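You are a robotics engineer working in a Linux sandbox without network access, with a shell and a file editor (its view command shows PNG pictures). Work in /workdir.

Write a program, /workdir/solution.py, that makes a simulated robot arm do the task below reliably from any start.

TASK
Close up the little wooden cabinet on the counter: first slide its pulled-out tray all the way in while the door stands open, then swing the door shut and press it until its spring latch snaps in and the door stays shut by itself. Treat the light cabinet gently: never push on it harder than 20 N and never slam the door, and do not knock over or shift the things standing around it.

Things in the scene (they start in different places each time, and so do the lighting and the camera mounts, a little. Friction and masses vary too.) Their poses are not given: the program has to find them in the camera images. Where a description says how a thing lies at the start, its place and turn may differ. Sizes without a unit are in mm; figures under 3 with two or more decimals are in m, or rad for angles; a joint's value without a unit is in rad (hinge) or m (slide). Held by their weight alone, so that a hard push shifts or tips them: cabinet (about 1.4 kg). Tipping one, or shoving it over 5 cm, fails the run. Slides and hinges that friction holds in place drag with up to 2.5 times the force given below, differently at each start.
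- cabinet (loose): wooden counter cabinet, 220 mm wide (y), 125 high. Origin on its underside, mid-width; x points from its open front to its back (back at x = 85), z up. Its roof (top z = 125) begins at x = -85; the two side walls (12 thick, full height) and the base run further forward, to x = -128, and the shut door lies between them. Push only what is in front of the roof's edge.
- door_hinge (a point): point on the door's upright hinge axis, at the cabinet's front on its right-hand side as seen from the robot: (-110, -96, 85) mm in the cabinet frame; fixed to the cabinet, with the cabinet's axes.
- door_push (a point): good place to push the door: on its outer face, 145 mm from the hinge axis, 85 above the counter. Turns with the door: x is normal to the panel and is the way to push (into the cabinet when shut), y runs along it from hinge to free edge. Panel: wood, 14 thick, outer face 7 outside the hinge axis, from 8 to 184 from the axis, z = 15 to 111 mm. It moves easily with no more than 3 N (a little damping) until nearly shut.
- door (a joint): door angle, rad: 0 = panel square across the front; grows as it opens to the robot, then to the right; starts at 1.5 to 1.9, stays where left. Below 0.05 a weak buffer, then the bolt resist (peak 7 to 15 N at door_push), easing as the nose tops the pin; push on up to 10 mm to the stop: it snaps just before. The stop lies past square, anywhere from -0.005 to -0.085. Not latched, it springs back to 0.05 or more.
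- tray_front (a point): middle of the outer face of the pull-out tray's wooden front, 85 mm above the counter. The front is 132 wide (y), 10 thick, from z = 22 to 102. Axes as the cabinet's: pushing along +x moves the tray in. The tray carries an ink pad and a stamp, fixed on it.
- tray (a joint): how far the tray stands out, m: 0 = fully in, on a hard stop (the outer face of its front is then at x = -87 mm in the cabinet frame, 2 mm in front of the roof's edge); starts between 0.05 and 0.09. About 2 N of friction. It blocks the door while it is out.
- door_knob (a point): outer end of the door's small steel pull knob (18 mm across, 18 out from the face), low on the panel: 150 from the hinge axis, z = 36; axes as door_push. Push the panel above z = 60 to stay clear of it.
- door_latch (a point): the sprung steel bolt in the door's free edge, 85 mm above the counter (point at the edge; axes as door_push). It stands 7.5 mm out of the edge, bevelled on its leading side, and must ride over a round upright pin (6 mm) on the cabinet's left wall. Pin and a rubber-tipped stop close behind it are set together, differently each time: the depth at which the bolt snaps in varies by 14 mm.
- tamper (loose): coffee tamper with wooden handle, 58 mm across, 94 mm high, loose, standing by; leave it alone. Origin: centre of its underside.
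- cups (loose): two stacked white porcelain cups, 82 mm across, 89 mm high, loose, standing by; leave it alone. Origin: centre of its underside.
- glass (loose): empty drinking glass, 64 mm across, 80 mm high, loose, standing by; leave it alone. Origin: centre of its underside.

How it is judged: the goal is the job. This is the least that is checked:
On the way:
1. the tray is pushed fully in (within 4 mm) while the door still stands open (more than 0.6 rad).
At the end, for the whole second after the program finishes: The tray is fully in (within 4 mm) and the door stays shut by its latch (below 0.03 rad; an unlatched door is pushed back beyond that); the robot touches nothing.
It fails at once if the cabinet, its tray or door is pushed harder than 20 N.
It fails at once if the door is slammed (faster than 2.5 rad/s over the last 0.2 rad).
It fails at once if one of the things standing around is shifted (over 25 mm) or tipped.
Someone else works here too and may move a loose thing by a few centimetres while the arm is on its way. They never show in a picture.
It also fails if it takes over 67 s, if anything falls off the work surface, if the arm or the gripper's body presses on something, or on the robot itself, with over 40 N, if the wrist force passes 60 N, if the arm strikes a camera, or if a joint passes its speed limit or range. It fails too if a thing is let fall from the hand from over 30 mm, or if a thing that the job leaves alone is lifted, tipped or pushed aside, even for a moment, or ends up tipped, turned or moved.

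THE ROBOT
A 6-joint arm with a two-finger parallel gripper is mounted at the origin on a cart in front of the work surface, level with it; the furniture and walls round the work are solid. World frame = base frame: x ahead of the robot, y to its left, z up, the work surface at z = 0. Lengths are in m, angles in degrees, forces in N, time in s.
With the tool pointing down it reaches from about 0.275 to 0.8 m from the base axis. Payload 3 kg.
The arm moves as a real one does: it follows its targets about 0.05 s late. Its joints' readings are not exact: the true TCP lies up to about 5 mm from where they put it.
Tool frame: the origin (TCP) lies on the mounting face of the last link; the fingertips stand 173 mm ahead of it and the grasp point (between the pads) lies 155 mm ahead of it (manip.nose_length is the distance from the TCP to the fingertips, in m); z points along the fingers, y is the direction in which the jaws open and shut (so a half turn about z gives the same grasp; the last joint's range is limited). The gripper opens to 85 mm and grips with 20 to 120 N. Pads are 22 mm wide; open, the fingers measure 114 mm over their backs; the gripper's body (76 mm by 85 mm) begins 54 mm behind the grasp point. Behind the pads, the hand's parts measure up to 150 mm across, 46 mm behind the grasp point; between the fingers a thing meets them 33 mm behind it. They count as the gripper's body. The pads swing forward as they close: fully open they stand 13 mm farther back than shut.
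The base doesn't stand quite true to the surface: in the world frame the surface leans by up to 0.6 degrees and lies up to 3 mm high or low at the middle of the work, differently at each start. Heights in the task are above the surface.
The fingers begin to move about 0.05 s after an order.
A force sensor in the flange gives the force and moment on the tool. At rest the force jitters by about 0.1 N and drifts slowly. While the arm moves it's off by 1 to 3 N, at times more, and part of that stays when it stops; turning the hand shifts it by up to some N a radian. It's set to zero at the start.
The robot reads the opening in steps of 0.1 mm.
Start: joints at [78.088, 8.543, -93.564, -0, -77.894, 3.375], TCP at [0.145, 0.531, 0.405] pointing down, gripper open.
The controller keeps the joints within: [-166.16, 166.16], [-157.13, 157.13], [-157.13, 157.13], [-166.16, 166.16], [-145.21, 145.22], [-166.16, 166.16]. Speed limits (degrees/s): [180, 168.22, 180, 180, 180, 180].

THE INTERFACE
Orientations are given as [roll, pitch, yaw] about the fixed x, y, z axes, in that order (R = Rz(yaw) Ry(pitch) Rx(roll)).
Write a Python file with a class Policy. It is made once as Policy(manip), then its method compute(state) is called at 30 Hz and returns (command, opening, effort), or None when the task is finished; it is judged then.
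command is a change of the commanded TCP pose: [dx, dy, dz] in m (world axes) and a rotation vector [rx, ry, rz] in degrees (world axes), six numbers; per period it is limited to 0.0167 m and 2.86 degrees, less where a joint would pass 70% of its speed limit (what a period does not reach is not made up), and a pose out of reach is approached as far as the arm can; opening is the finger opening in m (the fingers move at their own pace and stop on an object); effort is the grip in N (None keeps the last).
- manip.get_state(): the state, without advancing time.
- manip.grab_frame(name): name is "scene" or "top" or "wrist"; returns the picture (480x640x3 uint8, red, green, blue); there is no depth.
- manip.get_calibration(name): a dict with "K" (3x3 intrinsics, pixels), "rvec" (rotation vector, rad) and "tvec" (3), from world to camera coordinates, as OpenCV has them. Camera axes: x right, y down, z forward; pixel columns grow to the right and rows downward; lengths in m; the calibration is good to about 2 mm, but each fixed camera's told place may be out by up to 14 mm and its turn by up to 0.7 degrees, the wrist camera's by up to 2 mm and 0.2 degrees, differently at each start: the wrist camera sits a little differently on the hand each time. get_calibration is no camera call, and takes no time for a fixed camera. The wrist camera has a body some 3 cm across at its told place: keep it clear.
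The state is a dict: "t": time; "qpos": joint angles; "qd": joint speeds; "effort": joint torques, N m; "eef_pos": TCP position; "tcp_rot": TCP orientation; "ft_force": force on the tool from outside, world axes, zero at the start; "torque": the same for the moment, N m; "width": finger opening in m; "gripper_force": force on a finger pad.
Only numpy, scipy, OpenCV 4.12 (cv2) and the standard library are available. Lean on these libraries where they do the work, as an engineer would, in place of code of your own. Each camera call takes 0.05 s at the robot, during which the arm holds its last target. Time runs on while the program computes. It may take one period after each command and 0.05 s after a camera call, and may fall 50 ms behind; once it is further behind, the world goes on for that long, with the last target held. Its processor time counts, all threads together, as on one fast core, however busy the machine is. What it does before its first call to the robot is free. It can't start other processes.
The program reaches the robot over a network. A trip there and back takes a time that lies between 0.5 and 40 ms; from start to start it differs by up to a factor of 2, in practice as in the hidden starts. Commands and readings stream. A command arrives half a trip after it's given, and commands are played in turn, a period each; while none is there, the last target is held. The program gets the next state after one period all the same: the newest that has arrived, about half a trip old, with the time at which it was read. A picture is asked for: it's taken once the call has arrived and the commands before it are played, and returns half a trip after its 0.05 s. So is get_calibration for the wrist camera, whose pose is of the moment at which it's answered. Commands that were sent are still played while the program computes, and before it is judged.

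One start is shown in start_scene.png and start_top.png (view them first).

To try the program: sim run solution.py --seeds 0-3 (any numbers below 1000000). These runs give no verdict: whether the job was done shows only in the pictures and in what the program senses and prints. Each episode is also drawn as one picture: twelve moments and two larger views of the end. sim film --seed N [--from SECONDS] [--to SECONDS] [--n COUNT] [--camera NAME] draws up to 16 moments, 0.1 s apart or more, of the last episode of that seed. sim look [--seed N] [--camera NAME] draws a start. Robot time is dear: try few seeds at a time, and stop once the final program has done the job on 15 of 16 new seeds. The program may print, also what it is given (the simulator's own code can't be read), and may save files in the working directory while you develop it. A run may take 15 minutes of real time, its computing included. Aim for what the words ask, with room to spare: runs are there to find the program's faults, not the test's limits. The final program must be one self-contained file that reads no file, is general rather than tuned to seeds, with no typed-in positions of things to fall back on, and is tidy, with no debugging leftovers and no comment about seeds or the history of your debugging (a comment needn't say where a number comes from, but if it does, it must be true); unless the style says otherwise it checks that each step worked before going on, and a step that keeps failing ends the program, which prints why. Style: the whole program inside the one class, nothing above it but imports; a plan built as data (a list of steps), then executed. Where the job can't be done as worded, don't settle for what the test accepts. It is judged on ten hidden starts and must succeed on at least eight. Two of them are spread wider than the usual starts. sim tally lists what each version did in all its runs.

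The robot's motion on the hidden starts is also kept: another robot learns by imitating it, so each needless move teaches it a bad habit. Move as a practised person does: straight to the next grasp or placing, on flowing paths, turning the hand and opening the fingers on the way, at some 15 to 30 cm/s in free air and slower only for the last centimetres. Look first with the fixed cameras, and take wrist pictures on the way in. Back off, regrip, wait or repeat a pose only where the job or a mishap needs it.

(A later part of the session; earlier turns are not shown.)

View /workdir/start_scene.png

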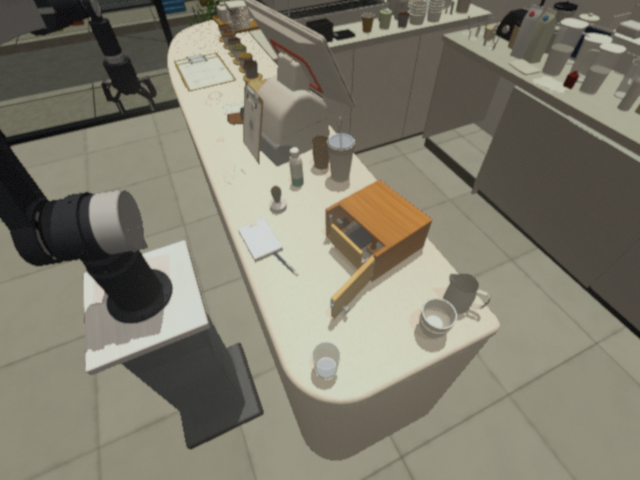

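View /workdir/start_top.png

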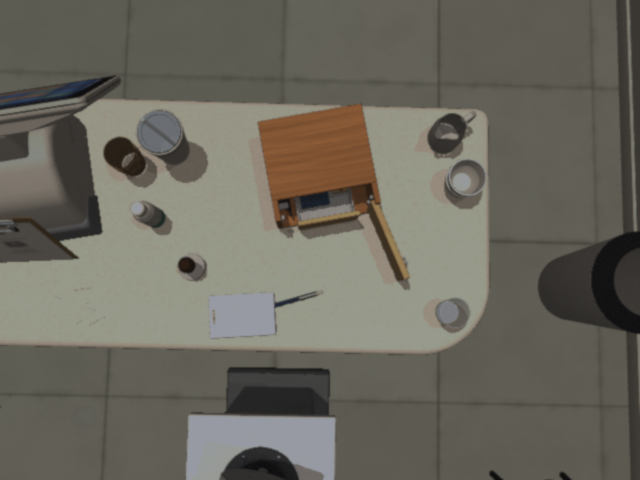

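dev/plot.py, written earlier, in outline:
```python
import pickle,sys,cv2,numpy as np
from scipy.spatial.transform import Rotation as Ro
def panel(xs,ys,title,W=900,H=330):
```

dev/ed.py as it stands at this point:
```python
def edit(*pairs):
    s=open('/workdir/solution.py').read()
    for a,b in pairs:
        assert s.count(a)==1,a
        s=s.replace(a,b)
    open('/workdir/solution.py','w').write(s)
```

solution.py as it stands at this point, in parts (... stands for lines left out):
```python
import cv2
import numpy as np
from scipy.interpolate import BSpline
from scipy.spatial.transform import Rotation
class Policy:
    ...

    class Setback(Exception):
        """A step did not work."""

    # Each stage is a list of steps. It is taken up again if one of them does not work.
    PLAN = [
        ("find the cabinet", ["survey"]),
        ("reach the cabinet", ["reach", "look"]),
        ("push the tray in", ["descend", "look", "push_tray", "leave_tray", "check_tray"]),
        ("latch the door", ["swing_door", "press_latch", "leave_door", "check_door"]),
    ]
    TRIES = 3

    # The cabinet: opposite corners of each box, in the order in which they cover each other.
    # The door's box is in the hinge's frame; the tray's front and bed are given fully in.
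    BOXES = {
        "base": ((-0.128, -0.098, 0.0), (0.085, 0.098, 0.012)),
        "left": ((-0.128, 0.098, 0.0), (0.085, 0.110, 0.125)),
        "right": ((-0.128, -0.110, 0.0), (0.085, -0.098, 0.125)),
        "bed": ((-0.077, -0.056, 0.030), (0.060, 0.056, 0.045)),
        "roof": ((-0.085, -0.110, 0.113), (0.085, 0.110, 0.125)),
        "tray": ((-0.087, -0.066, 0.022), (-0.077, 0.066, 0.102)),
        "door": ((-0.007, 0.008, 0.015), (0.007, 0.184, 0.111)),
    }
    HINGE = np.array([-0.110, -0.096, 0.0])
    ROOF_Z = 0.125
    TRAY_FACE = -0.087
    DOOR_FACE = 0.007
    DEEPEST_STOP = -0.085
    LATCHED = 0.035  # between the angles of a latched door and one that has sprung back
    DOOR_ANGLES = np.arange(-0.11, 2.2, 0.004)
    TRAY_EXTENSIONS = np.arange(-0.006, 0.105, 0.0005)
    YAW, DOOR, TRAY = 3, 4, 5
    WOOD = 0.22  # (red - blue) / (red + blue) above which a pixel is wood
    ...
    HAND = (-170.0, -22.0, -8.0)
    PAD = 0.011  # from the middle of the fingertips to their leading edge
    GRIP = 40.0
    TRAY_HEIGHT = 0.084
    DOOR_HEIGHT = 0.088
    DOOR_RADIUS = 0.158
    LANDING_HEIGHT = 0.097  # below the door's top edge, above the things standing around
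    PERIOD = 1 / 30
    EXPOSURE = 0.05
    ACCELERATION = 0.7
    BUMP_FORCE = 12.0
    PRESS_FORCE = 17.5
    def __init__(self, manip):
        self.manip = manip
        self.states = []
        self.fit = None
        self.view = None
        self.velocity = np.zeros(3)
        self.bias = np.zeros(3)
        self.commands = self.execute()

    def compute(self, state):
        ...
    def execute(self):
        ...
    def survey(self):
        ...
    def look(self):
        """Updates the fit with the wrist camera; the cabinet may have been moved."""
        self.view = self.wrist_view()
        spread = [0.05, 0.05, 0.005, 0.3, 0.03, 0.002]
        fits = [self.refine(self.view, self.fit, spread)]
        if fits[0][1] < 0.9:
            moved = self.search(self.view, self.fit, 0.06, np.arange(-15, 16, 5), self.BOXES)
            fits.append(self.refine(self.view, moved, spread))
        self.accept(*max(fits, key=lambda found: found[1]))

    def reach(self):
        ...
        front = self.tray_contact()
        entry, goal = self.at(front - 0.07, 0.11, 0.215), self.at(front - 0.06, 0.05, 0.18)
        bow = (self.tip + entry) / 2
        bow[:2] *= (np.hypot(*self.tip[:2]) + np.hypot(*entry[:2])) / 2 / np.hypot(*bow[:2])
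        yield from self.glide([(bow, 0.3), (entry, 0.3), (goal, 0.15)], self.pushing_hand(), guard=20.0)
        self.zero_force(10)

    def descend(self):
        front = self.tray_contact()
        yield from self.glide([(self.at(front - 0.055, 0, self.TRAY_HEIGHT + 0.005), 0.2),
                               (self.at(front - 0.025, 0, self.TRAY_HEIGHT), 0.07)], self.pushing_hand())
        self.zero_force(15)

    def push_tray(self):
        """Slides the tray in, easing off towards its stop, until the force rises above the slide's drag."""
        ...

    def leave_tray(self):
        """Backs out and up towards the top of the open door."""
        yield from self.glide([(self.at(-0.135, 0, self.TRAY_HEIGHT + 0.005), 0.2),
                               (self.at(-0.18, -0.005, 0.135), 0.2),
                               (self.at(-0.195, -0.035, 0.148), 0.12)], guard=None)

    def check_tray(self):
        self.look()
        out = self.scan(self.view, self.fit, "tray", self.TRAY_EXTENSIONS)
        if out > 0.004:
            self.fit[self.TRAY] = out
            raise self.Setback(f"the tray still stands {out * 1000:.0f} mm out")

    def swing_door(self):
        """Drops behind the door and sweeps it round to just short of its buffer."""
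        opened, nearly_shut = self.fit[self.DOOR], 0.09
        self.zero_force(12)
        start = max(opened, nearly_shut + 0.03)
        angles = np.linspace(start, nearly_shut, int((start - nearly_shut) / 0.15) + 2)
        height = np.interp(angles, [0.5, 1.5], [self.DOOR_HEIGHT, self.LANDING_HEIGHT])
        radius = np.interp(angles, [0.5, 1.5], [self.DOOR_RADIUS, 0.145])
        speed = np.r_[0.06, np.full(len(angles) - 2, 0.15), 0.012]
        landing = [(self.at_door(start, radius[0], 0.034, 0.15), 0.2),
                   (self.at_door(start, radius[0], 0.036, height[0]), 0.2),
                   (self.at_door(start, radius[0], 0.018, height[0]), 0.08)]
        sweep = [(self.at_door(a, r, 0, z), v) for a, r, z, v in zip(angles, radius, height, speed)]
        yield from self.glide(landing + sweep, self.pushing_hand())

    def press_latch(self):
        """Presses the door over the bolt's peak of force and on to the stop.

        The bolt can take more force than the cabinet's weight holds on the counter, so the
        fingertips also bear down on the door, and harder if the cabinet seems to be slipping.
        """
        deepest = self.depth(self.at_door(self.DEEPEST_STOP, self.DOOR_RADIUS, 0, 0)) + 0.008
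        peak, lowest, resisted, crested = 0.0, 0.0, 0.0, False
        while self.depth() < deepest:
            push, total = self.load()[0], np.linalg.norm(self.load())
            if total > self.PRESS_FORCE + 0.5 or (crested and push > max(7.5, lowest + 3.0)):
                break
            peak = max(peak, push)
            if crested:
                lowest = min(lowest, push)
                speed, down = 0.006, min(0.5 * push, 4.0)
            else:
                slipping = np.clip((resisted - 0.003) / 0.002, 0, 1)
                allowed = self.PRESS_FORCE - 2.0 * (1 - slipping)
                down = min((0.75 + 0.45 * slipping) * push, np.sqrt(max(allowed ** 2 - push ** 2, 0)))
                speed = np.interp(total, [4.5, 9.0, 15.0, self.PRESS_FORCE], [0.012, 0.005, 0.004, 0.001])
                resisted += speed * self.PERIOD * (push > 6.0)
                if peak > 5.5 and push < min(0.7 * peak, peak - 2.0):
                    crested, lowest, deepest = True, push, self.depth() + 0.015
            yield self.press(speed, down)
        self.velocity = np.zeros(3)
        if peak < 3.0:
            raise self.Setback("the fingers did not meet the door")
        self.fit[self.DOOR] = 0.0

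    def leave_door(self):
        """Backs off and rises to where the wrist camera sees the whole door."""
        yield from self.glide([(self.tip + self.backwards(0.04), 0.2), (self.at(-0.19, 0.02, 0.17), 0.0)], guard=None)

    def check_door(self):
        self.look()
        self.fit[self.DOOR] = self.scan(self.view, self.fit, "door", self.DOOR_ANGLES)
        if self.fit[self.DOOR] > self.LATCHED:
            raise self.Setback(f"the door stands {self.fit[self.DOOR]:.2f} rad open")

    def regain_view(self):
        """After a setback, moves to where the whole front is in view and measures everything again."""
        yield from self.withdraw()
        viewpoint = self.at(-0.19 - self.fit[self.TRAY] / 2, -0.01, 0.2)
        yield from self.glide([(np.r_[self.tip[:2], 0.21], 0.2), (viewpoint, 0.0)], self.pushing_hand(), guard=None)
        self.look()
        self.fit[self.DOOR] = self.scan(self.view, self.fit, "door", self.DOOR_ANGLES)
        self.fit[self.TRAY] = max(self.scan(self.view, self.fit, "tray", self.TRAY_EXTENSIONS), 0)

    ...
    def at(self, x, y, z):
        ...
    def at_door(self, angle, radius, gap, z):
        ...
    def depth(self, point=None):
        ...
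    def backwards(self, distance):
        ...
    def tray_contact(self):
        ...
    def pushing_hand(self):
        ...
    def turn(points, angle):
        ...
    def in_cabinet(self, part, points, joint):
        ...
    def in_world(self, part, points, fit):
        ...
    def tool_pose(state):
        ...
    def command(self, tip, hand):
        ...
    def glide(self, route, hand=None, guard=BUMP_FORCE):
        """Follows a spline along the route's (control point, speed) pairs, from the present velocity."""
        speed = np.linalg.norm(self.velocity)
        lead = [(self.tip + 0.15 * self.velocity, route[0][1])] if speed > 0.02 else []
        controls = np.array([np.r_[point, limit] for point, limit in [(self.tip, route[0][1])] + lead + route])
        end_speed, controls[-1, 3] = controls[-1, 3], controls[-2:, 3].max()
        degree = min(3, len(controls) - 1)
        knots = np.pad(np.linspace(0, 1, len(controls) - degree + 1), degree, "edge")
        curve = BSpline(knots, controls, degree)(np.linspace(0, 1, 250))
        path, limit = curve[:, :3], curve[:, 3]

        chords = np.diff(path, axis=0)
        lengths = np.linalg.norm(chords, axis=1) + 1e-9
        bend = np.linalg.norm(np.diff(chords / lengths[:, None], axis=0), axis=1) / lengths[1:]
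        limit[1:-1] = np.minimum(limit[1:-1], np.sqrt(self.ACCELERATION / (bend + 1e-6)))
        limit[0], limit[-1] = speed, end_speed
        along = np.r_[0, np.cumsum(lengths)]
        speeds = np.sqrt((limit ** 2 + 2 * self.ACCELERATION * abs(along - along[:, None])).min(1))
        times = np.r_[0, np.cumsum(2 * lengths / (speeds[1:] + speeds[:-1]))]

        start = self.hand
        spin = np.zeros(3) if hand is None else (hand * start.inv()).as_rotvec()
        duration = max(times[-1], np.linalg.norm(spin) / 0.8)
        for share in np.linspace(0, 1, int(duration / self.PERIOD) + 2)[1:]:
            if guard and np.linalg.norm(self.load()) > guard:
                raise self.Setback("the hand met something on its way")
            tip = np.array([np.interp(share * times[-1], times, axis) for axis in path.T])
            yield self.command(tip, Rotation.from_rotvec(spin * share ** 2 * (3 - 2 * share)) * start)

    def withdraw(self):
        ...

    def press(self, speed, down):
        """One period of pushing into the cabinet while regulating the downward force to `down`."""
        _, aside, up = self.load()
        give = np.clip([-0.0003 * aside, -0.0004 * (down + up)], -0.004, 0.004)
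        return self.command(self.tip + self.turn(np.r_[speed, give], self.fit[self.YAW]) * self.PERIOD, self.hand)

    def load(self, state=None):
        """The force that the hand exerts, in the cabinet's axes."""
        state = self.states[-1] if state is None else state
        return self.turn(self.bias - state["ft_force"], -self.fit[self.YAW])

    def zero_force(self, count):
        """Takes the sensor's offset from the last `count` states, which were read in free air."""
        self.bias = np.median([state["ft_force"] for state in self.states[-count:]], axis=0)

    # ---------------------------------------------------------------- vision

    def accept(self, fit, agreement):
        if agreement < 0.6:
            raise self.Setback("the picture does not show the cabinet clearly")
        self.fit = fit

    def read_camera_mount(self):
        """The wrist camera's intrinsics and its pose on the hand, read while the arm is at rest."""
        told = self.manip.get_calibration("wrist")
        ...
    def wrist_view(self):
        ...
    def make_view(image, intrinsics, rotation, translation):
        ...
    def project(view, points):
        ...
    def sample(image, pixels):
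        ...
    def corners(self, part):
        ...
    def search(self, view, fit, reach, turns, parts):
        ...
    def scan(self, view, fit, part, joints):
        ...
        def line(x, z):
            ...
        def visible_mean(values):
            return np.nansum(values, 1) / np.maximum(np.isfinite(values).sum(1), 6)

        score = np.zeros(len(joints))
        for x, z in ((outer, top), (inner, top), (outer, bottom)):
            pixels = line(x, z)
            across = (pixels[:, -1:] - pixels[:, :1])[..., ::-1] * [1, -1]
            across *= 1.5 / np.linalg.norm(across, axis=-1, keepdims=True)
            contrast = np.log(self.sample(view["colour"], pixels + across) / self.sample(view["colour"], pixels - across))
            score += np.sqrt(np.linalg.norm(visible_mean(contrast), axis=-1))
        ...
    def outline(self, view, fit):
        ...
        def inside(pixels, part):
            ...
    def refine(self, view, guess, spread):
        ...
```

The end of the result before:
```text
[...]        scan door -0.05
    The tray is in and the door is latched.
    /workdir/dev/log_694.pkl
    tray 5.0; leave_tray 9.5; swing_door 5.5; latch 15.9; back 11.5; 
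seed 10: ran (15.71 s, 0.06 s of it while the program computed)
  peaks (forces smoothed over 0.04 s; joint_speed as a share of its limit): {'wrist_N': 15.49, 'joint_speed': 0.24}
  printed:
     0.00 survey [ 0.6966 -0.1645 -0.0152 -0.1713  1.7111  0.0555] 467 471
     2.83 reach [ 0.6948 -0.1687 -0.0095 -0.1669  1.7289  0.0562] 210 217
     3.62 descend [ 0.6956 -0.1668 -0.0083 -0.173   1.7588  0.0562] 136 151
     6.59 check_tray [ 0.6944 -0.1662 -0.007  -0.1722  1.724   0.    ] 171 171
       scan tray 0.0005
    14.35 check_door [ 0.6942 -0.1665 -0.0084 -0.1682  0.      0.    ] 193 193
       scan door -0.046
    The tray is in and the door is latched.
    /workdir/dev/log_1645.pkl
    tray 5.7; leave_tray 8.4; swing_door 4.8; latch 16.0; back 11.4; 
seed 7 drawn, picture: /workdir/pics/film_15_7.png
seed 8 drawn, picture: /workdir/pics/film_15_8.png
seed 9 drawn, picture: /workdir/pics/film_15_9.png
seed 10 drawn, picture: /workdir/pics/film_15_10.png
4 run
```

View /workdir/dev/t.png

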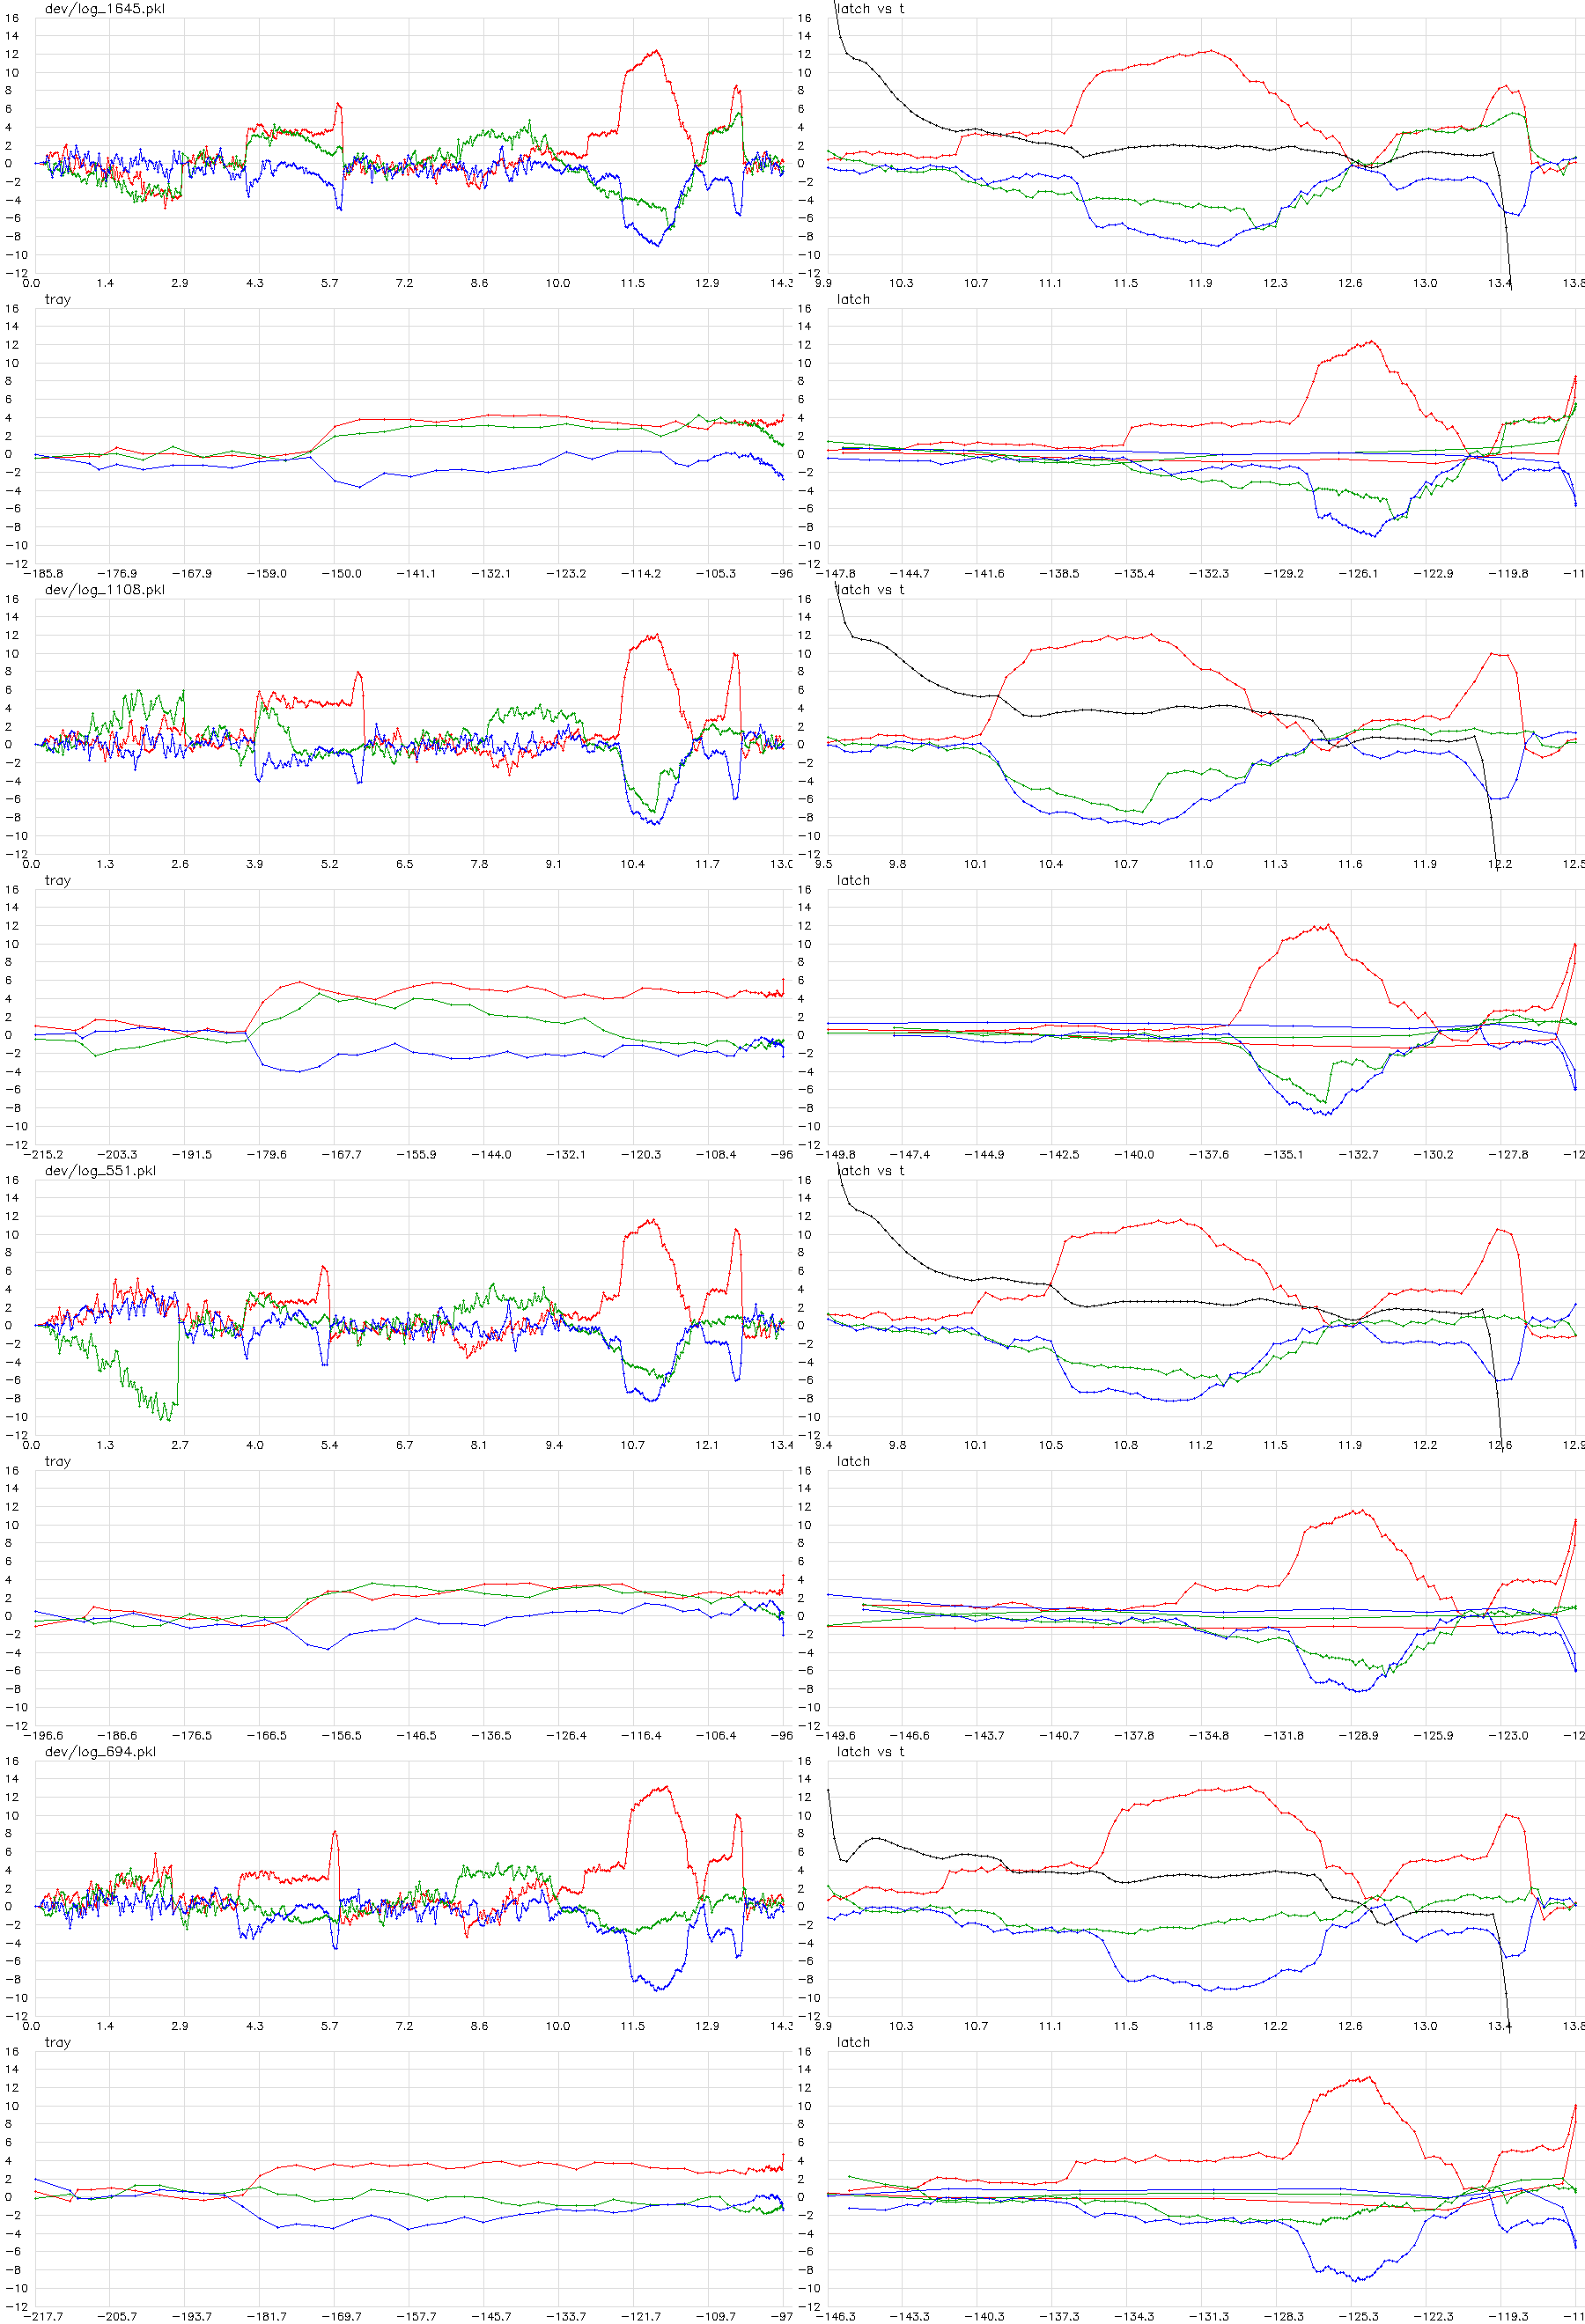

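```bash
cd /workdir; cat > dev/path.py <<'E'
import sys;sys.path.insert(0,'dev')
from plot import *
ph,t,F,tip,cmd=load(sys.argv[1])
v=np.linalg.norm(np.diff(tip,axis=0),axis=1)/np.diff(t)/10
import plot
im=panel([t[1:]],[v/2],'speed cm/s /2',1800,450)
def view(i,j,sx,ox,oy):
    a=np.full((600,900,3),255,np.uint8)
    for p in tip: cv2.circle(a,(int(ox+sx*p[i]*1.6),int(oy-p[j]*1.6)),2,(200,0,0),-1)
    return a
cv2.imwrite('dev/t.png',np.vstack([im,np.hstack([view(1,0,-1,600,0),view(0,2,1,800,550)])]))
for p in dict.fromkeys(ph): print(p,t[ph==p][[0,-1]].round(2),tip[ph==p][-1].round())
E
python3 dev/path.py dev/log_694.pkl
cat > dev/inj.py <<'E'

P0=Policy
class Policy(P0):
    done=set()
    def once(s,k):
        r=k not in s.done; s.done.add(k); return r
    def reach(s):
        if s.once('a'): s.fit=s.fit+[.03,-.03,0,.1,0,0]
        yield from super().reach()
    def push_tray(s):
        if s.once('b'):
            s.TRAY_FACE=-.087-.016
            yield from super().push_tray()
            s.TRAY_FACE=-.087
        else: yield from super().push_tray()
    def press_latch(s):
        s.PRESS_FORCE=7 if s.once('c') else 17.5
        yield from super().press_latch()
    def swing_door(s):
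        first=s.once('d')
        for i,c in enumerate(super().swing_door()):
            yield c
            if first and i==52: raise s.Setback('injected bump')
E
python3 dev/mk.py dev/inj.py; cp dev/logged.py dev/injected.py; python3 dev/mk.py; sim run dev/injected.py --seeds 1
```

View /workdir/dev/t.png

```text
reach [0.  2.6] [-231.   67.  187.]
descend [2.63 3.44] [-220.   -1.   88.]
tray [3.48 5.63] [-98.  -2.  84.]
leave_tray [5.67 6.43] [-181.  -22.  144.]
swing_door [6.47 9.86] [-148.   60.   89.]
latch [ 9.89 13.36] [-117.   60.   88.]
back [13.39 14.29] [-188.   25.  166.]
check_door [14.32 14.32] [-189.   23.  167.]
seed 1: ran (28.5 s)
  peaks (forces smoothed over 0.04 s; joint_speed as a share of its limit): {'wrist_N': 13.95, 'joint_speed': 0.28}
  printed:
     0.00 survey [ 0.7055 -0.0211 -0.0154  0.481   1.6294  0.0669] 462 468
     2.93 reach [ 0.7291 -0.0695 -0.0021  0.4742  1.6294  0.0676] 50 212
     2.93 reach [ 0.7133 -0.0357 -0.0077  0.4792  1.6317  0.0677] 230 233
     3.69 descend [ 0.7135 -0.0349 -0.0076  0.4763  1.6566  0.0679] 146 157
     7.86 check_tray [ 0.7118 -0.0367 -0.0058  0.4774  1.6353  0.    ] 167 168
       scan tray 0.009
    Could not push the tray in: the tray still stands 9 mm out.
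     8.62 check_tray [ 0.7127 -0.0346 -0.0078  0.4775  1.632   0.0093] 246 247
       scan door 1.646
       scan tray 0.009
     9.59 descend [ 0.714  -0.0354 -0.0074  0.4739  1.646   0.0103] 72 72
    11.86 check_tray [ 0.7124 -0.0356 -0.0065  0.4776  1.6338  0.    ] 168 169
       scan tray 0.0005
    Could not latch the door: injected bump.
    15.42 swing_door [ 0.7128 -0.0352 -0.0076  0.4776  1.6338  0.    ] 192 212
       scan door 1.314
       scan tray -0.0005
    20.71 check_door [ 0.7126 -0.0359 -0.0078  0.4786  0.      0.    ] 187 189
       scan door 0.058
    Could not latch the door: the door stands 0.06 rad open.
    21.40 check_door [ 0.7132 -0.0361 -0.0081  0.4783  0.058   0.    ] 216 218
       scan door 0.058
       scan tray -0.002
    27.13 check_door [ 0.7125 -0.0362 -0.0073  0.4789  0.      0.    ] 188 188
       scan door -0.05
    The tray is in and the door is latched.
    /workdir/dev/log_211.pkl
    tray 6.5; leave_tray 8.1; swing_door 4.7; latch 14.1; back 9.9; 
seed 1 drawn, picture: /workdir/pics/film_16_1.png
1 run
```

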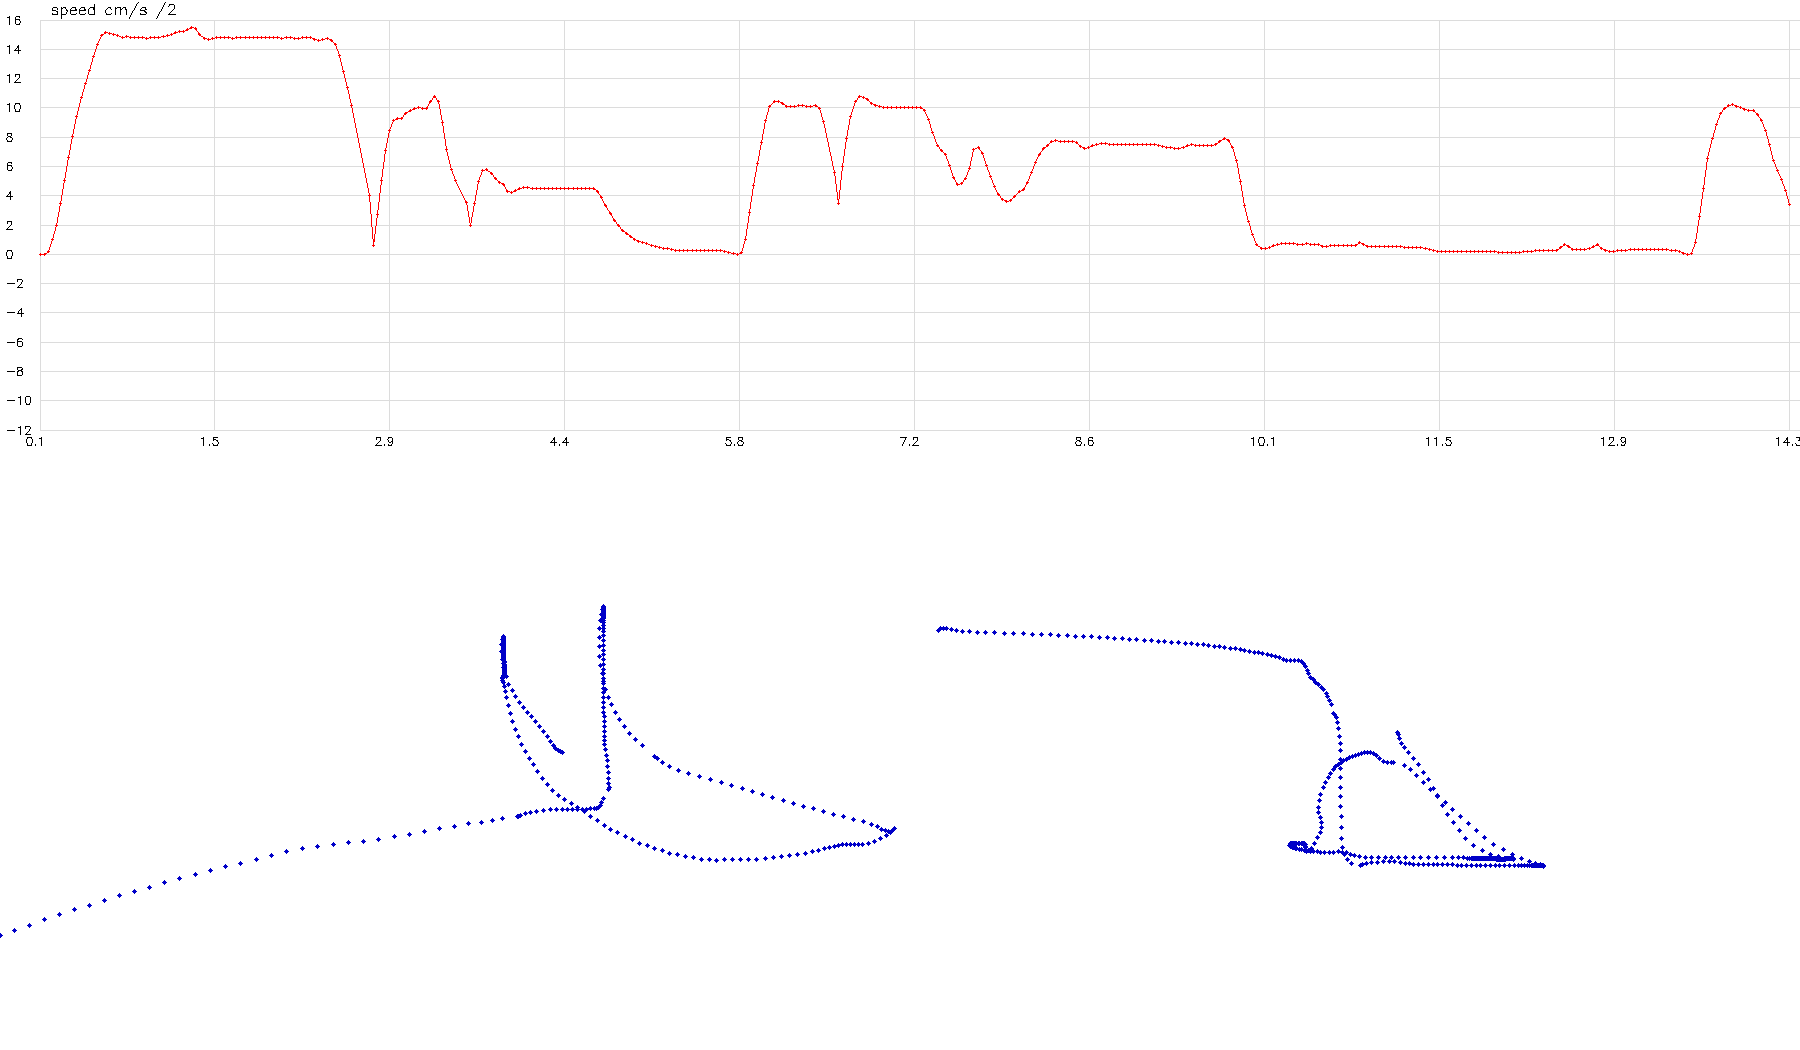

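```bash
cd /workdir; cat > dev/t6.py <<'E'
import sys;sys.path[:0]=['.']
from solution import *
class M: nose_length=.1734
for a in(1.35,1.5,1.7,1.9,2.05):
    V=Policy(M());V.states=[dict(ft_force=np.zeros(3))];V.fit=np.array([0,0,0,0,a,0.]);V.hand=V.pushing_hand();V.tip=V.at(-.097,0,.083)
    box=np.array([[x,y,0] for x in(-.011,.011) for y in(-.0145,.0145)]);C=V.hand.apply(box)
    T=[]
    for g in(V.leave_tray(),V.swing_door()):
        for c in g:T.append(V.tip.copy())
    T=np.array(T);D=V.turn(T[:,None]+C-V.HINGE,-a)
    out=-D[...,0]-.007;z=D[...,2].min(1);k=out.max(1).argmax()
    over=(out.max(1)>-.02)&(out.min(1)<.006)&(np.arange(len(T))<k)
    j=np.argmax((z<.117)&(np.arange(len(T))>k-8));c=k+np.argmax(out.min(1)[k:]<0)
    print(a,'over door: clear %.0f'%(1e3*(z[over].min()-.111)),'gap on passing top %.0f'%(1e3*out[j].min()),'outermost %.0f at z %.0f'%(1e3*out.max(),1e3*z[k]),'outer below z=100: %.0f'%(1e3*out[z<.1].max()),'contact z %.0f v %.2f'%(1e3*T[c,2],30*np.linalg.norm(T[c]-T[c-1])))
E
python3 dev/t6.py
```

```text
1.35 over door: clear 29 gap on passing top 33 outermost 64 at z 105 outer below z=100: 62 contact z 95 v 0.08
1.5 over door: clear 28 gap on passing top 32 outermost 62 at z 105 outer below z=100: 61 contact z 97 v 0.07
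1.7 over door: clear 25 gap on passing top 29 outermost 65 at z 105 outer below z=100: 63 contact z 97 v 0.07
1.9 over door: clear 23 gap on passing top 29 outermost 67 at z 105 outer below z=100: 65 contact z 97 v 0.07
2.05 over door: clear 23 gap on passing top 29 outermost 68 at z 106 outer below z=100: 67 contact z 97 v 0.07
```

```bash
cd /workdir/dev; python3 - <<'E'
from ed import edit
edit(('["reach", "look"]','["reach"]'),('["descend", "look",','["look", "descend", "look",'),
("radius[0], 0.034, 0.15","radius[0], 0.028, 0.148"),("radius[0], 0.036, height[0]","radius[0], 0.029, height[0]"),("radius[0], 0.018, height[0]","radius[0], 0.014, height[0]"),
("self.fit, 0.06, np","self.fit, 0.075, np"),
("(viewpoint, 0.0)], self.pushing_hand(), guard=None)","(viewpoint, 0.0)], self.pushing_hand())"),
("    def descend(self):\n",'    def descend(self):\n        """Comes down in front of the tray."""\n'),
("    def check_tray(self):\n",'    def check_tray(self):\n        """Confirms with the wrist camera that the tray is in."""\n'),
("    def check_door(self):\n",'    def check_door(self):\n        """Confirms with the wrist camera that the door stays shut by itself."""\n'),
('''        """Follows a spline along the route's (control point, speed) pairs, from the present velocity."""''',
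'''        """Follows a spline along the route's (control point, speed) pairs, from the present velocity.

        The hand turns to `hand` on the way. A force above `guard` is a setback.
        """'''),
('''        opened, nearly_shut = self.fit[self.DOOR], 0.09
        self.zero_force(12)
        start = max(opened, nearly_shut + 0.03)''','''        self.zero_force(12)
        nearly_shut = 0.09
        start = max(self.fit[self.DOOR], nearly_shut + 0.03)'''),
('''        lead = [(self.tip + 0.15 * self.velocity, route[0][1])] if speed > 0.02 else []
        controls = np.array([np.r_[point, limit] for point, limit in [(self.tip, route[0][1])] + lead + route])''',
'''        lead = [self.tip, self.tip + 0.15 * self.velocity] if speed > 0.02 else [self.tip]
        controls = np.array([np.r_[point, route[0][1]] for point in lead] + [np.r_[pair] for pair in route])'''),
('''            contrast = np.log(self.sample(view["colour"], pixels + across) / self.sample(view["colour"], pixels - across))
            score += np.sqrt(np.linalg.norm(visible_mean(contrast), axis=-1))''','''            one_side, other_side = (self.sample(view["colour"], pixels + step) for step in (across, -across))
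            score += np.sqrt(np.linalg.norm(visible_mean(np.log(one_side / other_side)), axis=-1))'''),
('''            push, total = self.load()[0], np.linalg.norm(self.load())
''','''            load = self.load()
            push, total = load[0], np.linalg.norm(load)
'''),
('''    def load(self, state=None):
        """The force that the hand exerts, in the cabinet's axes."""
        state = self.states[-1] if state is None else state
        return self.turn(self.bias - state["ft_force"],''','''    def load(self):
        """The force that the hand exerts, in the cabinet's axes."""
        return self.turn(self.bias - self.states[-1]["ft_force"],'''),
('''        self.bias = np.zeros(3)
''','''        self.bias = np.zeros(3)
        self.tip = self.hand = self.camera_mount = None
'''),
("    def accept(self, fit, agreement):\n",'    def accept(self, fit, agreement):\n        """Takes on a fit if enough of its outline agrees with the picture."""\n'),
)
E
cd ..; python3 dev/t6.py; awk 'length>120' solution.py; sed -n 1,330p solution.py
```

```bash
cd /workdir; sim run solution.py --seeds 101-104
```

```text
1.35 over door: clear 27 gap on passing top 26 outermost 57 at z 105 outer below z=100: 56 contact z 95 v 0.08
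1.5 over door: clear 24 gap on passing top 25 outermost 56 at z 105 outer below z=100: 54 contact z 97 v 0.07
1.7 over door: clear 22 gap on passing top 22 outermost 58 at z 104 outer below z=100: 57 contact z 97 v 0.07
1.9 over door: clear 21 gap on passing top 23 outermost 61 at z 105 outer below z=100: 59 contact z 97 v 0.07
2.05 over door: clear 20 gap on passing top 23 outermost 62 at z 105 outer below z=100: 61 contact z 97 v 0.08
import cv2
import numpy as np
from scipy.interpolate import BSpline
from scipy.spatial.transform import Rotation


class Policy:
    """Pushes the cabinet's tray in, then swings its door shut and latches it.

    Both are pushed with the tips of the closed fingers. The cabinet is found by fitting a
    model of boxes to the wood in the pictures. A fit is the vector
    [x, y, z, yaw, door angle, tray extension]; lengths are in m, angles in rad, forces in N.
    """

    class Setback(Exception):
        """A step did not work."""

    # Each stage is a list of steps. It is taken up again if one of them does not work.
    PLAN = [
        ("find the cabinet", ["survey"]),
        ("reach the cabinet", ["reach"]),
        ("push the tray in", ["look", "descend", "look", "push_tray", "leave_tray", "check_tray"]),
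        ("latch the door", ["swing_door", "press_latch", "leave_door", "check_door"]),
    ]
    TRIES = 3

    # The cabinet: opposite corners of each box, in the order in which they cover each other.
    # The door's box is in the hinge's frame; the tray's front and bed are given fully in.
    BOXES = {
        "base": ((-0.128, -0.098, 0.0), (0.085, 0.098, 0.012)),
        "left": ((-0.128, 0.098, 0.0), (0.085, 0.110, 0.125)),
        "right": ((-0.128, -0.110, 0.0), (0.085, -0.098, 0.125)),
        "bed": ((-0.077, -0.056, 0.030), (0.060, 0.056, 0.045)),
        "roof": ((-0.085, -0.110, 0.113), (0.085, 0.110, 0.125)),
        "tray": ((-0.087, -0.066, 0.022), (-0.077, 0.066, 0.102)),
        "door": ((-0.007, 0.008, 0.015), (0.007, 0.184, 0.111)),
    }
    HINGE = np.array([-0.110, -0.096, 0.0])
    ROOF_Z = 0.125
    TRAY_FACE = -0.087
    DOOR_FACE = 0.007
    DEEPEST_STOP = -0.085
    LATCHED = 0.035  # between the angles of a latched door and one that has sprung back
    DOOR_ANGLES = np.arange(-0.11, 2.2, 0.004)
    TRAY_EXTENSIONS = np.arange(-0.006, 0.105, 0.0005)
    YAW, DOOR, TRAY = 3, 4, 5
    WOOD = 0.22  # (red - blue) / (red + blue) above which a pixel is wood

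    # The hand's roll, pitch and yaw in the cabinet's frame, in degrees. Leaning back and to the
    # right keeps the knuckles off the roof and the left wall.
    HAND = (-170.0, -22.0, -8.0)
    PAD = 0.011  # from the middle of the fingertips to their leading edge
    GRIP = 40.0
    TRAY_HEIGHT = 0.084
    DOOR_HEIGHT = 0.088
    DOOR_RADIUS = 0.158
    LANDING_HEIGHT = 0.097  # below the door's top edge, above the things standing around

    PERIOD = 1 / 30
    EXPOSURE = 0.05
    ACCELERATION = 0.7
    BUMP_FORCE = 12.0
    PRESS_FORCE = 17.5

    def __init__(self, manip):
        self.manip = manip
        self.states = []
        self.fit = None
        self.view = None
        self.velocity = np.zeros(3)
        self.bias = np.zeros(3)
        self.tip = self.hand = self.camera_mount = None
        self.commands = self.execute()

    def compute(self, state):
        self.states.append(state)
        return next(self.commands, None)

    def execute(self):
        """Runs the plan. Steps that move the arm yield one command per period."""
        self.hand, tcp = self.tool_pose(self.states[-1])
        self.tip = tcp + self.hand.apply([0, 0, self.manip.nose_length])
        self.camera_mount = self.read_camera_mount()
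        for stage, steps in self.PLAN:
            for attempt in range(self.TRIES):
                try:
                    if attempt and self.fit is not None:
                        yield from self.regain_view()
                    for step in steps:
                        yield from getattr(self, step)() or ()
                    break
                except self.Setback as setback:
                    print(f"Could not {stage}: {setback}.")
            else:
                print(f"Giving up after {self.TRIES} tries to {stage}.")
                if self.fit is not None:
                    yield from self.withdraw()
                return
        print("The tray is in and the door is latched.")

    # ---------------------------------------------------------------- steps

    def survey(self):
        """Finds the cabinet, its door and its tray with the top camera."""
        image = self.manip.grab_frame("top")
        told = self.manip.get_calibration("top")
        view = self.make_view(image, told["K"], cv2.Rodrigues(np.asarray(told["rvec"]))[0], told["tvec"])
        below_camera = view["eye"] - view["axis"] * view["eye"][2] / view["axis"][2]
        fit = self.search(view, np.r_[below_camera, 0, 0, 0], 0.4, np.arange(-70, 71, 5),
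                          ["base", "left", "right", "bed", "roof"])
        fit[self.DOOR] = self.scan(view, fit, "door", np.arange(0.6, 2.3, 0.015))
        fit[self.TRAY] = self.scan(view, fit, "tray", np.arange(0.02, 0.11, 0.002))
        self.accept(*self.refine(view, fit, [0.05, 0.05, 0.01, 0.3, 0.3, 0.03]))
        self.fit[2] = 0.0

    def look(self):
        """Updates the fit with the wrist camera; the cabinet may have been moved."""
        self.view = self.wrist_view()
        spread = [0.05, 0.05, 0.005, 0.3, 0.03, 0.002]
        fits = [self.refine(self.view, self.fit, spread)]
        if fits[0][1] < 0.9:
            moved = self.search(self.view, self.fit, 0.075, np.arange(-15, 16, 5), self.BOXES)
            fits.append(self.refine(self.view, moved, spread))
        self.accept(*max(fits, key=lambda found: found[1]))

    def reach(self):
        """Swings round the base to a point above and in front of the tray, turning the hand."""
        front = self.tray_contact()
        entry, goal = self.at(front - 0.07, 0.11, 0.215), self.at(front - 0.06, 0.05, 0.18)
        bow = (self.tip + entry) / 2
        bow[:2] *= (np.hypot(*self.tip[:2]) + np.hypot(*entry[:2])) / 2 / np.hypot(*bow[:2])
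        yield from self.glide([(bow, 0.3), (entry, 0.3), (goal, 0.15)], self.pushing_hand(), guard=20.0)
        self.zero_force(10)

    def descend(self):
        """Comes down in front of the tray."""
        front = self.tray_contact()
        yield from self.glide([(self.at(front - 0.055, 0, self.TRAY_HEIGHT + 0.005), 0.2),
                               (self.at(front - 0.025, 0, self.TRAY_HEIGHT), 0.07)], self.pushing_hand())
        self.zero_force(15)

    def push_tray(self):
        """Slides the tray in, easing off towards its stop, until the force rises above the slide's drag."""
        stop = self.TRAY_FACE - self.PAD
        touch = self.tray_contact()
        drags = [3.0]
        while self.depth() < stop + 0.007:
            load, remaining = self.load(), stop - self.depth()
            if remaining > 0.01:
                if np.linalg.norm(load) > self.BUMP_FORCE:
                    raise self.Setback("the tray sticks")
                if self.depth() > touch + 0.01:
                    drags.append(load[0])
            elif load[0] > np.clip(np.median(drags), 3.0, 5.5) + 2.0:
                break
            speed = np.clip(4.0 * (remaining - 0.002), 0.005, 0.09)
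            yield self.press(min(speed, np.linalg.norm(self.velocity) + 0.015), 2.0)
        self.velocity = np.zeros(3)
        self.fit[self.TRAY] = 0.0

    def leave_tray(self):
        """Backs out and up towards the top of the open door."""
        yield from self.glide([(self.at(-0.135, 0, self.TRAY_HEIGHT + 0.005), 0.2),
                               (self.at(-0.18, -0.005, 0.135), 0.2),
                               (self.at(-0.195, -0.035, 0.148), 0.12)], guard=None)

    def check_tray(self):
        """Confirms with the wrist camera that the tray is in."""
        self.look()
        out = self.scan(self.view, self.fit, "tray", self.TRAY_EXTENSIONS)
        if out > 0.004:
            self.fit[self.TRAY] = out
            raise self.Setback(f"the tray still stands {out * 1000:.0f} mm out")

    def swing_door(self):
        """Drops behind the door and sweeps it round to just short of its buffer."""
        self.zero_force(12)
        nearly_shut = 0.09
        start = max(self.fit[self.DOOR], nearly_shut + 0.03)
        angles = np.linspace(start, nearly_shut, int((start - nearly_shut) / 0.15) + 2)
        height = np.interp(angles, [0.5, 1.5], [self.DOOR_HEIGHT, self.LANDING_HEIGHT])
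        radius = np.interp(angles, [0.5, 1.5], [self.DOOR_RADIUS, 0.145])
        speed = np.r_[0.06, np.full(len(angles) - 2, 0.15), 0.012]
        landing = [(self.at_door(start, radius[0], 0.028, 0.148), 0.2),
                   (self.at_door(start, radius[0], 0.029, height[0]), 0.2),
                   (self.at_door(start, radius[0], 0.014, height[0]), 0.08)]
        sweep = [(self.at_door(a, r, 0, z), v) for a, r, z, v in zip(angles, radius, height, speed)]
        yield from self.glide(landing + sweep, self.pushing_hand())

    def press_latch(self):
        """Presses the door over the bolt's peak of force and on to the stop.

        The bolt can take more force than the cabinet's weight holds on the counter, so the
        fingertips also bear down on the door, and harder if the cabinet seems to be slipping.
        """
        deepest = self.depth(self.at_door(self.DEEPEST_STOP, self.DOOR_RADIUS, 0, 0)) + 0.008
        peak, lowest, resisted, crested = 0.0, 0.0, 0.0, False
        while self.depth() < deepest:
            load = self.load()
            push, total = load[0], np.linalg.norm(load)
            if total > self.PRESS_FORCE + 0.5 or (crested and push > max(7.5, lowest + 3.0)):
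                break
            peak = max(peak, push)
            if crested:
                lowest = min(lowest, push)
                speed, down = 0.006, min(0.5 * push, 4.0)
            else:
                slipping = np.clip((resisted - 0.003) / 0.002, 0, 1)
                allowed = self.PRESS_FORCE - 2.0 * (1 - slipping)
                down = min((0.75 + 0.45 * slipping) * push, np.sqrt(max(allowed ** 2 - push ** 2, 0)))
                speed = np.interp(total, [4.5, 9.0, 15.0, self.PRESS_FORCE], [0.012, 0.005, 0.004, 0.001])
                resisted += speed * self.PERIOD * (push > 6.0)
                if peak > 5.5 and push < min(0.7 * peak, peak - 2.0):
                    crested, lowest, deepest = True, push, self.depth() + 0.015
            yield self.press(speed, down)
        self.velocity = np.zeros(3)
        if peak < 3.0:
            raise self.Setback("the fingers did not meet the door")
        self.fit[self.DOOR] = 0.0

    def leave_door(self):
        """Backs off and rises to where the wrist camera sees the whole door."""
        yield from self.glide([(self.tip + self.backwards(0.04), 0.2), (self.at(-0.19, 0.02, 0.17), 0.0)], guard=None)

    def check_door(self):
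        """Confirms with the wrist camera that the door stays shut by itself."""
        self.look()
        self.fit[self.DOOR] = self.scan(self.view, self.fit, "door", self.DOOR_ANGLES)
        if self.fit[self.DOOR] > self.LATCHED:
            raise self.Setback(f"the door stands {self.fit[self.DOOR]:.2f} rad open")

    def regain_view(self):
        """After a setback, moves to where the whole front is in view and measures everything again."""
        yield from self.withdraw()
        viewpoint = self.at(-0.19 - self.fit[self.TRAY] / 2, -0.01, 0.2)
        yield from self.glide([(np.r_[self.tip[:2], 0.21], 0.2), (viewpoint, 0.0)], self.pushing_hand())
        self.look()
        self.fit[self.DOOR] = self.scan(self.view, self.fit, "door", self.DOOR_ANGLES)
        self.fit[self.TRAY] = max(self.scan(self.view, self.fit, "tray", self.TRAY_EXTENSIONS), 0)

    # ---------------------------------------------------------------- places

    def at(self, x, y, z):
        """The world position of a point in the cabinet's frame, z above the counter."""
        return self.turn(np.array([x, y, z]), self.fit[self.YAW]) + [*self.fit[:2], 0]

    def at_door(self, angle, radius, gap, z):
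        """Where the fingertips stand `gap` off the door's outer face, `radius` from the hinge."""
        reach = self.PAD * abs(np.cos(angle)) + 0.013 * max(np.sin(angle), 0)
        return self.at(*self.in_cabinet("door", np.array([-self.DOOR_FACE - reach - gap, radius, z]), angle))

    def depth(self, point=None):
        """A point's x in the cabinet's frame; by default that of the commanded fingertips."""
        point = self.tip if point is None else point
        return self.turn(point - self.fit[:3], -self.fit[self.YAW])[0]

    def backwards(self, distance):
        return self.turn(np.array([-distance, 0, 0]), self.fit[self.YAW])

    def tray_contact(self):
        return self.TRAY_FACE - self.fit[self.TRAY] - self.PAD

    def pushing_hand(self):
        return Rotation.from_euler("z", self.fit[self.YAW]) * Rotation.from_euler("xyz", self.HAND, degrees=True)

    @staticmethod
    def turn(points, angle):
        """Points turned about z; points and angles broadcast."""
        x, y, z = np.moveaxis(points, -1, 0)
        cos, sin = np.cos(angle), np.sin(angle)
        return np.stack(np.broadcast_arrays(cos * x - sin * y, sin * x + cos * y, z), -1)

    def in_cabinet(self, part, points, joint):
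        """Points of the door or the tray in the cabinet's frame; points and joints broadcast."""
        if part == "door":
            return self.turn(points, joint) + self.HINGE
        return points - np.multiply.outer(joint, [1, 0, 0])

    def in_world(self, part, points, fit):
        if part in ("door", "tray", "bed"):
            points = self.in_cabinet(part, points, fit[self.DOOR if part == "door" else self.TRAY])
        return self.turn(points, fit[self.YAW]) + fit[:3]

    # ---------------------------------------------------------------- motion and touch

    @staticmethod
    def tool_pose(state):
        return Rotation.from_euler("xyz", state["tcp_rot"], degrees=True), np.asarray(state["eef_pos"])

    def command(self, tip, hand):
        """The command that brings the fingertips to `tip` and the hand to the rotation `hand`."""
        nose = [0, 0, self.manip.nose_length]
        shift = tip - self.tip - hand.apply(nose) + self.hand.apply(nose)
        spin = (hand * self.hand.inv()).as_rotvec(degrees=True)
        self.velocity = (tip - self.tip) / self.PERIOD
        self.tip, self.hand = tip, hand
        return np.r_[shift, spin], 0.0, self.GRIP

    def glide(self, route, hand=None, guard=BUMP_FORCE):
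        """Follows a spline along the route's (control point, speed) pairs, from the present velocity.

        The hand turns to `hand` on the way. A force above `guard` is a setback.
        """
        speed = np.linalg.norm(self.velocity)
        lead = [self.tip, self.tip + 0.15 * self.velocity] if speed > 0.02 else [self.tip]
        controls = np.array([np.r_[point, route[0][1]] for point in lead] + [np.r_[pair] for pair in route])
        end_speed, controls[-1, 3] = controls[-1, 3], controls[-2:, 3].max()
        degree = min(3, len(controls) - 1)
        knots = np.pad(np.linspace(0, 1, len(controls) - degree + 1), degree, "edge")
        curve = BSpline(knots, controls, degree)(np.linspace(0, 1, 250))
        path, limit = curve[:, :3], curve[:, 3]

        chords = np.diff(path, axis=0)
        lengths = np.linalg.norm(chords, axis=1) + 1e-9
        bend = np.linalg.norm(np.diff(chords / lengths[:, None], axis=0), axis=1) / lengths[1:]
        limit[1:-1] = np.minimum(limit[1:-1], np.sqrt(self.ACCELERATION / (bend + 1e-6)))
        limit[0], limit[-1] = speed, end_speed
        along = np.r_[0, np.cumsum(lengths)]
        speeds = np.sqrt((limit ** 2 + 2 * self.ACCELERATION * abs(along - along[:, None])).min(1))
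        times = np.r_[0, np.cumsum(2 * lengths / (speeds[1:] + speeds[:-1]))]

        start = self.hand
        spin = np.zeros(3) if hand is None else (hand * start.inv()).as_rotvec()
        duration = max(times[-1], np.linalg.norm(spin) / 0.8)
        for share in np.linspace(0, 1, int(duration / self.PERIOD) + 2)[1:]:
            if guard and np.linalg.norm(self.load()) > guard:
                raise self.Setback("the hand met something on its way")
            tip = np.array([np.interp(share * times[-1], times, axis) for axis in path.T])
            yield self.command(tip, Rotation.from_rotvec(spin * share ** 2 * (3 - 2 * share)) * start)
```

```text
seed 101: ran (15.61 s, 0.14 s of it while the program computed)
  peaks (forces smoothed over 0.04 s; joint_speed as a share of its limit): {'wrist_N': 14.33, 'joint_speed': 0.27}
  printed:
    The tray is in and the door is latched.
seed 102: ran (16.3 s, 0.09 s of it while the program computed)
  peaks (forces smoothed over 0.04 s; joint_speed as a share of its limit): {'wrist_N': 8.42, 'joint_speed': 0.24}
  printed:
    Could not push the tray in: the tray still stands 46 mm out.
    Could not push the tray in: the tray still stands 47 mm out.
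    Could not push the tray in: the tray still stands 47 mm out.
    Giving up after 3 tries to push the tray in.
seed 103: ran (15.19 s, 0.14 s of it while the program computed)
  peaks (forces smoothed over 0.04 s; joint_speed as a share of its limit): {'wrist_N': 15.58, 'joint_speed': 0.26}
  printed:
    The tray is in and the door is latched.
seed 104: ran (15.57 s, 0.11 s of it while the program computed)
  peaks (forces smoothed over 0.04 s; joint_speed as a share of its limit): {'wrist_N': 15.63, 'joint_speed': 0.26}
  printed:
    The tray is in and the door is latched.
seed 101 drawn, picture: /workdir/pics/film_20_101.png
seed 102 drawn, picture: /workdir/pics/film_20_102.png
seed 103 drawn, picture: /workdir/pics/film_20_103.png
seed 104 drawn, picture: /workdir/pics/film_20_104.png
4 run
```

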